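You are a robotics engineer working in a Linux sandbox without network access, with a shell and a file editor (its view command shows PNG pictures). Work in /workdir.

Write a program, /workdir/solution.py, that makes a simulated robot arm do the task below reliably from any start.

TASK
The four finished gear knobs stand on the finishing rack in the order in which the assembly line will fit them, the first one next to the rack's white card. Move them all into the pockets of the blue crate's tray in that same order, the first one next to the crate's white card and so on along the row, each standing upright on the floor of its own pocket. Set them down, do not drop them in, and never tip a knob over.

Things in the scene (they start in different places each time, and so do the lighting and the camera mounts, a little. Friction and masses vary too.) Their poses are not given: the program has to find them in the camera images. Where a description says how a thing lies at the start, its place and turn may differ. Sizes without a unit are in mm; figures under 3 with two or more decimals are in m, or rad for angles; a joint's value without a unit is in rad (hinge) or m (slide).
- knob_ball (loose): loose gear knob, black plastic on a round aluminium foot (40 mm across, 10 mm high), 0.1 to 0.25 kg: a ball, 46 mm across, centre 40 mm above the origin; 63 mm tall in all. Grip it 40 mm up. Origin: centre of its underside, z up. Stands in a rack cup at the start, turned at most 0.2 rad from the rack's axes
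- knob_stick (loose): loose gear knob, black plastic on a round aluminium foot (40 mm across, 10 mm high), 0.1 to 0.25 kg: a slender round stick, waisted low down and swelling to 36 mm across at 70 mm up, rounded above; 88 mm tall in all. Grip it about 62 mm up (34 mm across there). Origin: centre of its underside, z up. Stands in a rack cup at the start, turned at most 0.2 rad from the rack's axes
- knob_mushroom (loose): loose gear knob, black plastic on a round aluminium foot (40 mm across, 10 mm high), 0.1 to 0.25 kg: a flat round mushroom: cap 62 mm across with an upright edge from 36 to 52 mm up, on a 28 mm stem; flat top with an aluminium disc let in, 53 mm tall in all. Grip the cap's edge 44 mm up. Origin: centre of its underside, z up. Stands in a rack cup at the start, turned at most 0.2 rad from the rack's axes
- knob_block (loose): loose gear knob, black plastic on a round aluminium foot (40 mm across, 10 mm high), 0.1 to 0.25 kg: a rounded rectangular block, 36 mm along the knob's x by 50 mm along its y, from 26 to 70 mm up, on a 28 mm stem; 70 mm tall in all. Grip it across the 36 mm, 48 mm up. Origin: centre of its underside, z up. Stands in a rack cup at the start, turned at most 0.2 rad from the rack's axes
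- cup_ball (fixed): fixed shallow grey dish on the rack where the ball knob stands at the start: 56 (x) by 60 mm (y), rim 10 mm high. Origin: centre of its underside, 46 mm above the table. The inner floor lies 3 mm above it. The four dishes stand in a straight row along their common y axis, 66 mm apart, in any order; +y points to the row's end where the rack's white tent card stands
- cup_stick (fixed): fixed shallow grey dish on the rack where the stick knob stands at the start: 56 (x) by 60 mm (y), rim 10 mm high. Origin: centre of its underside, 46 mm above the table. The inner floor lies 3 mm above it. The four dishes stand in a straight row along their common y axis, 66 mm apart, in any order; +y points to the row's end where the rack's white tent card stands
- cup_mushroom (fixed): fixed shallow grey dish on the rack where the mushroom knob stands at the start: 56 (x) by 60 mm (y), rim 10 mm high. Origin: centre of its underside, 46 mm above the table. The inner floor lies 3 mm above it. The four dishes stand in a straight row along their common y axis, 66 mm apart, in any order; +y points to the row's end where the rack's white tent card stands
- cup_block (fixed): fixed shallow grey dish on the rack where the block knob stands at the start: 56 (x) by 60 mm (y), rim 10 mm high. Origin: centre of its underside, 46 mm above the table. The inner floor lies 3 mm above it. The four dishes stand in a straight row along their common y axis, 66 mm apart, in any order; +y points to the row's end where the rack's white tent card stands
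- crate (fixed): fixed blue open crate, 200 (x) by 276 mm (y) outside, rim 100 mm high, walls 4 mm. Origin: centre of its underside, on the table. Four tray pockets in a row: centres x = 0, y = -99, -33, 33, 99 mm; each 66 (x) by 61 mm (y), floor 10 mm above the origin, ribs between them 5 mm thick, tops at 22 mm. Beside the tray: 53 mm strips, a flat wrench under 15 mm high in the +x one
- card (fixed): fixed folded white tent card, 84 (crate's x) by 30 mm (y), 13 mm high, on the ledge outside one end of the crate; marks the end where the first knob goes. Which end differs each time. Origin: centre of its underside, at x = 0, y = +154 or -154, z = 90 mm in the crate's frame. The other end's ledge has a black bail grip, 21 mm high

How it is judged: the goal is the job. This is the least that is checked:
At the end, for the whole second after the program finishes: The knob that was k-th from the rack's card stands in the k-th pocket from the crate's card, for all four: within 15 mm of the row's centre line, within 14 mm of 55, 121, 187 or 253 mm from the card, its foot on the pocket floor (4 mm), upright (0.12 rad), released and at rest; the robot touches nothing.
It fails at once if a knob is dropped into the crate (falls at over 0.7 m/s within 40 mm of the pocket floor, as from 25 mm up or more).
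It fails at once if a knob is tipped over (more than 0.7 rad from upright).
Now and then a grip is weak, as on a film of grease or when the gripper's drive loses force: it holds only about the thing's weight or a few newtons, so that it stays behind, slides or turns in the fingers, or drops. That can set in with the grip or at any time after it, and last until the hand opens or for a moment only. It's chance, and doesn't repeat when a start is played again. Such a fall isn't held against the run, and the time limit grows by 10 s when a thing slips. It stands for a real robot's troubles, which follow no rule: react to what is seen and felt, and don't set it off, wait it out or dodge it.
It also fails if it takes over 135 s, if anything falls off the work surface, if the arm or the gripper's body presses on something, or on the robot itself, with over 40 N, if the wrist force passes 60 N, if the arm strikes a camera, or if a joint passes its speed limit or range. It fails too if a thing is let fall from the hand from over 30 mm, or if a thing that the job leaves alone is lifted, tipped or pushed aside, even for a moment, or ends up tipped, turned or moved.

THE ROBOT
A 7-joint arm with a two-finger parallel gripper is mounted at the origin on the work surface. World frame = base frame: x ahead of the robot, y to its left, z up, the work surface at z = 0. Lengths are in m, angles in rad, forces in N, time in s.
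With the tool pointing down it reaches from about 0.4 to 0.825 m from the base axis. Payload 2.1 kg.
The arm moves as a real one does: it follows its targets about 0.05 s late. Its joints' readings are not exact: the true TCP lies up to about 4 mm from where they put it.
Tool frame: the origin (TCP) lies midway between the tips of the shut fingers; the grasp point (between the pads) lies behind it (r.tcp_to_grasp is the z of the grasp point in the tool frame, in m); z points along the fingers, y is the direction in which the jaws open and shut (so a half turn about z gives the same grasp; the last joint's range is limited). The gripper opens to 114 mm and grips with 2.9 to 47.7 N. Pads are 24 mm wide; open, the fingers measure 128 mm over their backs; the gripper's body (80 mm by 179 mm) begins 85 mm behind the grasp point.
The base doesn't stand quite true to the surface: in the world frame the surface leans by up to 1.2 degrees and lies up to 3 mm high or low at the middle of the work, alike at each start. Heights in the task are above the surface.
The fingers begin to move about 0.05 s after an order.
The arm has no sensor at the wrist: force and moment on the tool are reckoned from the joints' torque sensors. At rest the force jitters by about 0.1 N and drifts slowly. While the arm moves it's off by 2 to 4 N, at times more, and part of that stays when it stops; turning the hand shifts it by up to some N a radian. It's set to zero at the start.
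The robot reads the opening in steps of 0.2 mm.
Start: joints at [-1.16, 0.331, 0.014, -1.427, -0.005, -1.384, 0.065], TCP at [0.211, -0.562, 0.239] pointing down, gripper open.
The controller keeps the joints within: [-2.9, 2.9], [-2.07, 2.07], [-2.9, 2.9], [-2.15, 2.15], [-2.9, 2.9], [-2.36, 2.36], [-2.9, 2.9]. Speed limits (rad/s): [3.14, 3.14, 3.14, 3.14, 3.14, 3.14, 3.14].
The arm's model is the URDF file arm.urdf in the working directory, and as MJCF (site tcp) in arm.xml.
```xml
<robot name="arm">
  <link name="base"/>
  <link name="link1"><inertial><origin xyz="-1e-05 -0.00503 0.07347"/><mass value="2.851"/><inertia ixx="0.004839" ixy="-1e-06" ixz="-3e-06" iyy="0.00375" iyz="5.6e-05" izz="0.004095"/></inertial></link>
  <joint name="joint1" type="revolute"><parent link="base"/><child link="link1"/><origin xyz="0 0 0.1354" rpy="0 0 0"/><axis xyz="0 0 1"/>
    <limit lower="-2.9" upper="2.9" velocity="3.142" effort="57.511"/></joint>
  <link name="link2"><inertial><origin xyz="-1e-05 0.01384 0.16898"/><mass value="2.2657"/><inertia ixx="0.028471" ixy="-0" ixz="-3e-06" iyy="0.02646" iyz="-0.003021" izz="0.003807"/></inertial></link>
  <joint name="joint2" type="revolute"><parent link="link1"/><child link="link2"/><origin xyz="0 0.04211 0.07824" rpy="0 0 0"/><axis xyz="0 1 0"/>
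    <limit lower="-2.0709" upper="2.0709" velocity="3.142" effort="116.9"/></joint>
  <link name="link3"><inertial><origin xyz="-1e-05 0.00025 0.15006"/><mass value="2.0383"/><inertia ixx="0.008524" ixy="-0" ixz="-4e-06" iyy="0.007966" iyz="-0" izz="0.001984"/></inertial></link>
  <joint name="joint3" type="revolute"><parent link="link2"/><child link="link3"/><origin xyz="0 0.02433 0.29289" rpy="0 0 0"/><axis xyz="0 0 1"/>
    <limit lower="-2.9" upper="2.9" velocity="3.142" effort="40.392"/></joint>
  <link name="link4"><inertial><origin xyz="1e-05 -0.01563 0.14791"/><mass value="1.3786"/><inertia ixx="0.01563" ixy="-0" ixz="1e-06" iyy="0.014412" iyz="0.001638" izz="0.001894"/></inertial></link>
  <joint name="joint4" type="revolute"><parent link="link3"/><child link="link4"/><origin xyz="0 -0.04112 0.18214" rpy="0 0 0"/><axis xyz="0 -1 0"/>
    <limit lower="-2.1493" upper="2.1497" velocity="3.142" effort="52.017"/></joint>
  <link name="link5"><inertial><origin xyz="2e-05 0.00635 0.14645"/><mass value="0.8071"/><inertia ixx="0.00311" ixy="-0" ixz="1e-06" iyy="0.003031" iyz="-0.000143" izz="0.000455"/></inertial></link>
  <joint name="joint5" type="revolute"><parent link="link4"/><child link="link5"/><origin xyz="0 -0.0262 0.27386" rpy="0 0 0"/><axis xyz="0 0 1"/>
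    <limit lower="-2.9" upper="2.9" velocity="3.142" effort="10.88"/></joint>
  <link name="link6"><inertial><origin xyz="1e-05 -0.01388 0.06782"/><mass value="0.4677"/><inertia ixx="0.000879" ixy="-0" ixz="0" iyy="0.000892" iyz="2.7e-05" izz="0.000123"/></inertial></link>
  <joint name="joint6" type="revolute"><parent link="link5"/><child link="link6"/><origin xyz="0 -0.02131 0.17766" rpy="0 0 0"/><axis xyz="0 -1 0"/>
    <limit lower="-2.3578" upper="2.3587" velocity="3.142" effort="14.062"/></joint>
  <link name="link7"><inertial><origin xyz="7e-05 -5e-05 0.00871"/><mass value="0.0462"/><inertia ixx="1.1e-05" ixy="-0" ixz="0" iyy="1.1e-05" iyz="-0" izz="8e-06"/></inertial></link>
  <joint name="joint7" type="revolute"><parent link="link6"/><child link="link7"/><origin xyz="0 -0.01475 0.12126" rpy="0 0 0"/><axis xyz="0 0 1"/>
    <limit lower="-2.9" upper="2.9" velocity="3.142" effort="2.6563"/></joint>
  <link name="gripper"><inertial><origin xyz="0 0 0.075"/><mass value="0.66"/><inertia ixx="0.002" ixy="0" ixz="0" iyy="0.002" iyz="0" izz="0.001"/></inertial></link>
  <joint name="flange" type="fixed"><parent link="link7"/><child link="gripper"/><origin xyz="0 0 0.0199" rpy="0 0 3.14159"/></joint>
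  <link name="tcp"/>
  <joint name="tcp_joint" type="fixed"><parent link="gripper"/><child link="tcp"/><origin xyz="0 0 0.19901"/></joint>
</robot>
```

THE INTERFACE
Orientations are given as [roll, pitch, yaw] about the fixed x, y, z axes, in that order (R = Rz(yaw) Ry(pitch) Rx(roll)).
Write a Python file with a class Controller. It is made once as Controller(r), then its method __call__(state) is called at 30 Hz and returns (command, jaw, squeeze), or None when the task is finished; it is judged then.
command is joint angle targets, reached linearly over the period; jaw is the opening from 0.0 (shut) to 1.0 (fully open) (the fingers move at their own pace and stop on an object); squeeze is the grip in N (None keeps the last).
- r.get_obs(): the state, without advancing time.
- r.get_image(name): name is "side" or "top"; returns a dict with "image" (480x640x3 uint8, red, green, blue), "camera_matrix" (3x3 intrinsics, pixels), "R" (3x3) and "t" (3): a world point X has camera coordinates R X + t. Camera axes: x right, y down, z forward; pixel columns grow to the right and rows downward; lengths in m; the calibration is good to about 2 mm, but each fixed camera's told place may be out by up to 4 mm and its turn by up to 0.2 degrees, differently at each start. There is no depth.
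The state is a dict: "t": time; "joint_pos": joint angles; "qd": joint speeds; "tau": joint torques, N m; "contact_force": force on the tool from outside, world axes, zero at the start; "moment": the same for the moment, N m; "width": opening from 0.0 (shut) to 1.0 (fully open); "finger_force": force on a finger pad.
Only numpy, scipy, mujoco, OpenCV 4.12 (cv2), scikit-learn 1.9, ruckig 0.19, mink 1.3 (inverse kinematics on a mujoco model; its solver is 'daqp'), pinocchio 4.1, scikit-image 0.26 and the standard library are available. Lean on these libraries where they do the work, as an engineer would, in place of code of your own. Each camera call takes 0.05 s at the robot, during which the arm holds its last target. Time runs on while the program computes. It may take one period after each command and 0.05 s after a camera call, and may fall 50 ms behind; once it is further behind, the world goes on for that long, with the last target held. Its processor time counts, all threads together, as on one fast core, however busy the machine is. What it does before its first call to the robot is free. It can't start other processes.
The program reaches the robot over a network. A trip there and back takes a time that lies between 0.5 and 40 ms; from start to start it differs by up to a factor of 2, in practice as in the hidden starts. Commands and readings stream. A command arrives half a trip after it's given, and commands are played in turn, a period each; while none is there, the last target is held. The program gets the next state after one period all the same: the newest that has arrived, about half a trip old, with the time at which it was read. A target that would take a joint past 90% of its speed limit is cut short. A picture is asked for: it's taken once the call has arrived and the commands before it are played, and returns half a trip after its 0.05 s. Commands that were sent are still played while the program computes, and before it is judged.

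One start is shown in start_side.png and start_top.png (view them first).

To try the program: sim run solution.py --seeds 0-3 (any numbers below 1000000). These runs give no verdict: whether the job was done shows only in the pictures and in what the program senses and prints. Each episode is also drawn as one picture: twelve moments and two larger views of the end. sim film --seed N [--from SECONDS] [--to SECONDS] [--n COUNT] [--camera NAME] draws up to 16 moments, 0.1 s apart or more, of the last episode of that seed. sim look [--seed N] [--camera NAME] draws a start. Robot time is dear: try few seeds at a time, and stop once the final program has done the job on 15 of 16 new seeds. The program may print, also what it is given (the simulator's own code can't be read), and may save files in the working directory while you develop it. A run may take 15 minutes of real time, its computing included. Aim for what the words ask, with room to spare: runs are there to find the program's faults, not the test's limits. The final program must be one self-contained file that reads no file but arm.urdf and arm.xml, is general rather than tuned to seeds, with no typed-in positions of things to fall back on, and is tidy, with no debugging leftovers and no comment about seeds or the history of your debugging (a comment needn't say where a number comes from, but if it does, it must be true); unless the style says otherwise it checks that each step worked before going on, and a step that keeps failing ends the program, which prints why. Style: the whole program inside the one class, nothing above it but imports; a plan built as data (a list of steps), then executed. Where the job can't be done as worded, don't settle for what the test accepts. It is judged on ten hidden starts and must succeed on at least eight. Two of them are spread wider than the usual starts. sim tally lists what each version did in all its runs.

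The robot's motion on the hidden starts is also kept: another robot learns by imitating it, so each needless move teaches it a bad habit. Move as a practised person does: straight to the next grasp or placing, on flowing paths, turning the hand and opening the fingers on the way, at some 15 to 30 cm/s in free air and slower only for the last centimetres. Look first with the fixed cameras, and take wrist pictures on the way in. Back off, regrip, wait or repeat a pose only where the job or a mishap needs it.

View /workdir/start_side.png

View /workdir/start_top.png

```bash
cd /workdir; ls -la; cat arm.xml; sim --help; sim tally; nproc
```

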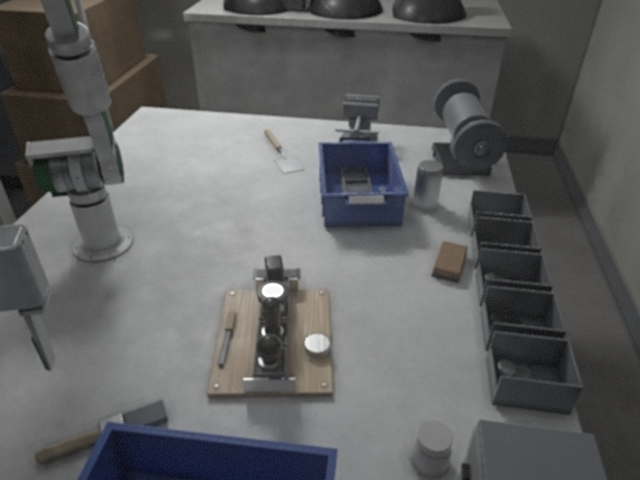

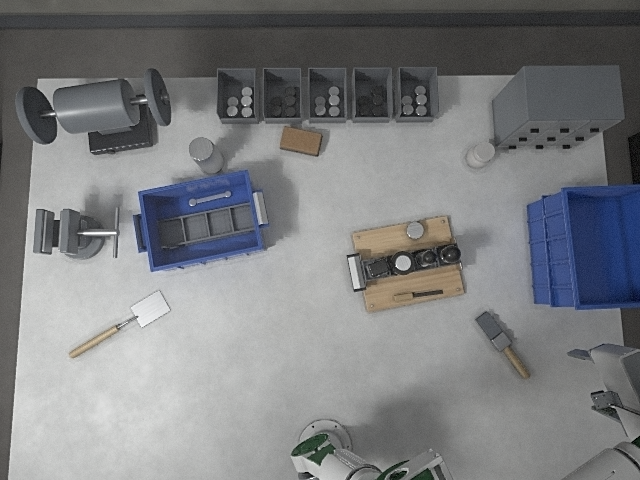

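```text
total 812
drwxr-xr-x  3 agent agent   4096 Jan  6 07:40 .
drwxr-xr-x 23 root  root    4096 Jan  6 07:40 ..
-rw-r--r--  1 agent agent   3466 Jan  1  1970 arm.urdf
-rw-r--r--  1 agent agent   2408 Jan  1  1970 arm.xml
drwxr-xr-x  2 agent agent   4096 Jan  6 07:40 pics
-rw-r--r--  1 agent agent 373304 Jan  1  1970 start_side.png
-rw-r--r--  1 agent agent 432829 Jan  1  1970 start_top.png
<mujoco model="arm">
  <compiler angle="radian" eulerseq="XYZ"/>
  <worldbody>
    <body name="link1" pos="0 0 0.1354" euler="0 0 0">
      <joint name="joint1" axis="0 0 1" range="-2.9 2.9" armature="0.282"/>
      <inertial pos="-1e-05 -0.00503 0.07347" mass="2.851" fullinertia="0.004839 0.00375 0.004095 -1e-06 -3e-06 5.6e-05"/>
      <body name="link2" pos="0 0.04211 0.07824" euler="0 0 0">
        <joint name="joint2" axis="0 1 0" range="-2.0709 2.0709" armature="0.573"/>
        <inertial pos="-1e-05 0.01384 0.16898" mass="2.2657" fullinertia="0.028471 0.02646 0.003807 -0 -3e-06 -0.003021"/>
        <body name="link3" pos="0 0.02433 0.29289" euler="0 0 0">
          <joint name="joint3" axis="0 0 1" range="-2.9 2.9" armature="0.123"/>
          <inertial pos="-1e-05 0.00025 0.15006" mass="2.0383" fullinertia="0.008524 0.007966 0.001984 -0 -4e-06 -0"/>
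          <body name="link4" pos="0 -0.04112 0.18214" euler="0 0 0">
            <joint name="joint4" axis="0 -1 0" range="-2.1493 2.1497" armature="0.134"/>
            <inertial pos="1e-05 -0.01563 0.14791" mass="1.3786" fullinertia="0.01563 0.014412 0.001894 -0 1e-06 0.001638"/>
            <body name="link5" pos="0 -0.0262 0.27386" euler="0 0 0">
              <joint name="joint5" axis="0 0 1" range="-2.9 2.9" armature="0.0207"/>
              <inertial pos="2e-05 0.00635 0.14645" mass="0.8071" fullinertia="0.00311 0.003031 0.000455 -0 1e-06 -0.000143"/>
              <body name="link6" pos="0 -0.02131 0.17766" euler="0 0 0">
                <joint name="joint6" axis="0 -1 0" range="-2.3578 2.3587" armature="0.0204"/>
                <inertial pos="1e-05 -0.01388 0.06782" mass="0.4677" fullinertia="0.000879 0.000892 0.000123 -0 0 2.7e-05"/>
                <body name="link7" pos="0 -0.01475 0.12126" euler="0 0 0">
                  <joint name="joint7" axis="0 0 1" range="-2.9 2.9" armature="0.00213"/>
                  <inertial pos="7e-05 -5e-05 0.00871" mass="0.0462" fullinertia="1.1e-05 1.1e-05 8e-06 -0 0 -0"/>
                  <body name="gripper" pos="0 0 0.0199" euler="0 0 3.14159">
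                    <inertial pos="0 0 0.075" mass="0.66" diaginertia="0.002 0.002 0.001"/>
                    <site name="tcp" pos="0 0 0.19901"/>
                  </body>
                </body>
              </body>
            </body>
          </body>
        </body>
      </body>
    </body>
  </worldbody>
</mujoco>usage: sim [-h] {run,look,film,tally} ...

positional arguments:
  {run,look,film,tally}

options:
  -h, --help            show this help message and exit
no runs yet
4
```

```bash
cd /workdir; sim run --help; sim look --help; sim film --help; sim look --seed 1; ls -la pics
```

```text
usage: sim run [-h] [--seeds SEEDS] [--film] program

positional arguments:
  program

options:
  -h, --help     show this help message and exit
  --seeds SEEDS
  --film
usage: sim look [-h] [--seed SEED] [--camera CAMERA]

options:
  -h, --help       show this help message and exit
  --seed SEED
  --camera CAMERA
usage: sim film [-h] [--seed SEED] [--from START] [--to STOP] [--n N]
                [--camera CAMERA]

options:
  -h, --help       show this help message and exit
  --seed SEED
  --from START
  --to STOP
  --n N
  --camera CAMERA
picture: /workdir/pics/look_1.png
total 372
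drwxr-xr-x 2 agent agent   4096 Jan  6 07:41 .
drwxr-xr-x 3 agent agent   4096 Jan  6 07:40 ..
-rw-r--r-- 1 agent agent 372505 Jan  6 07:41 look_1.png
```

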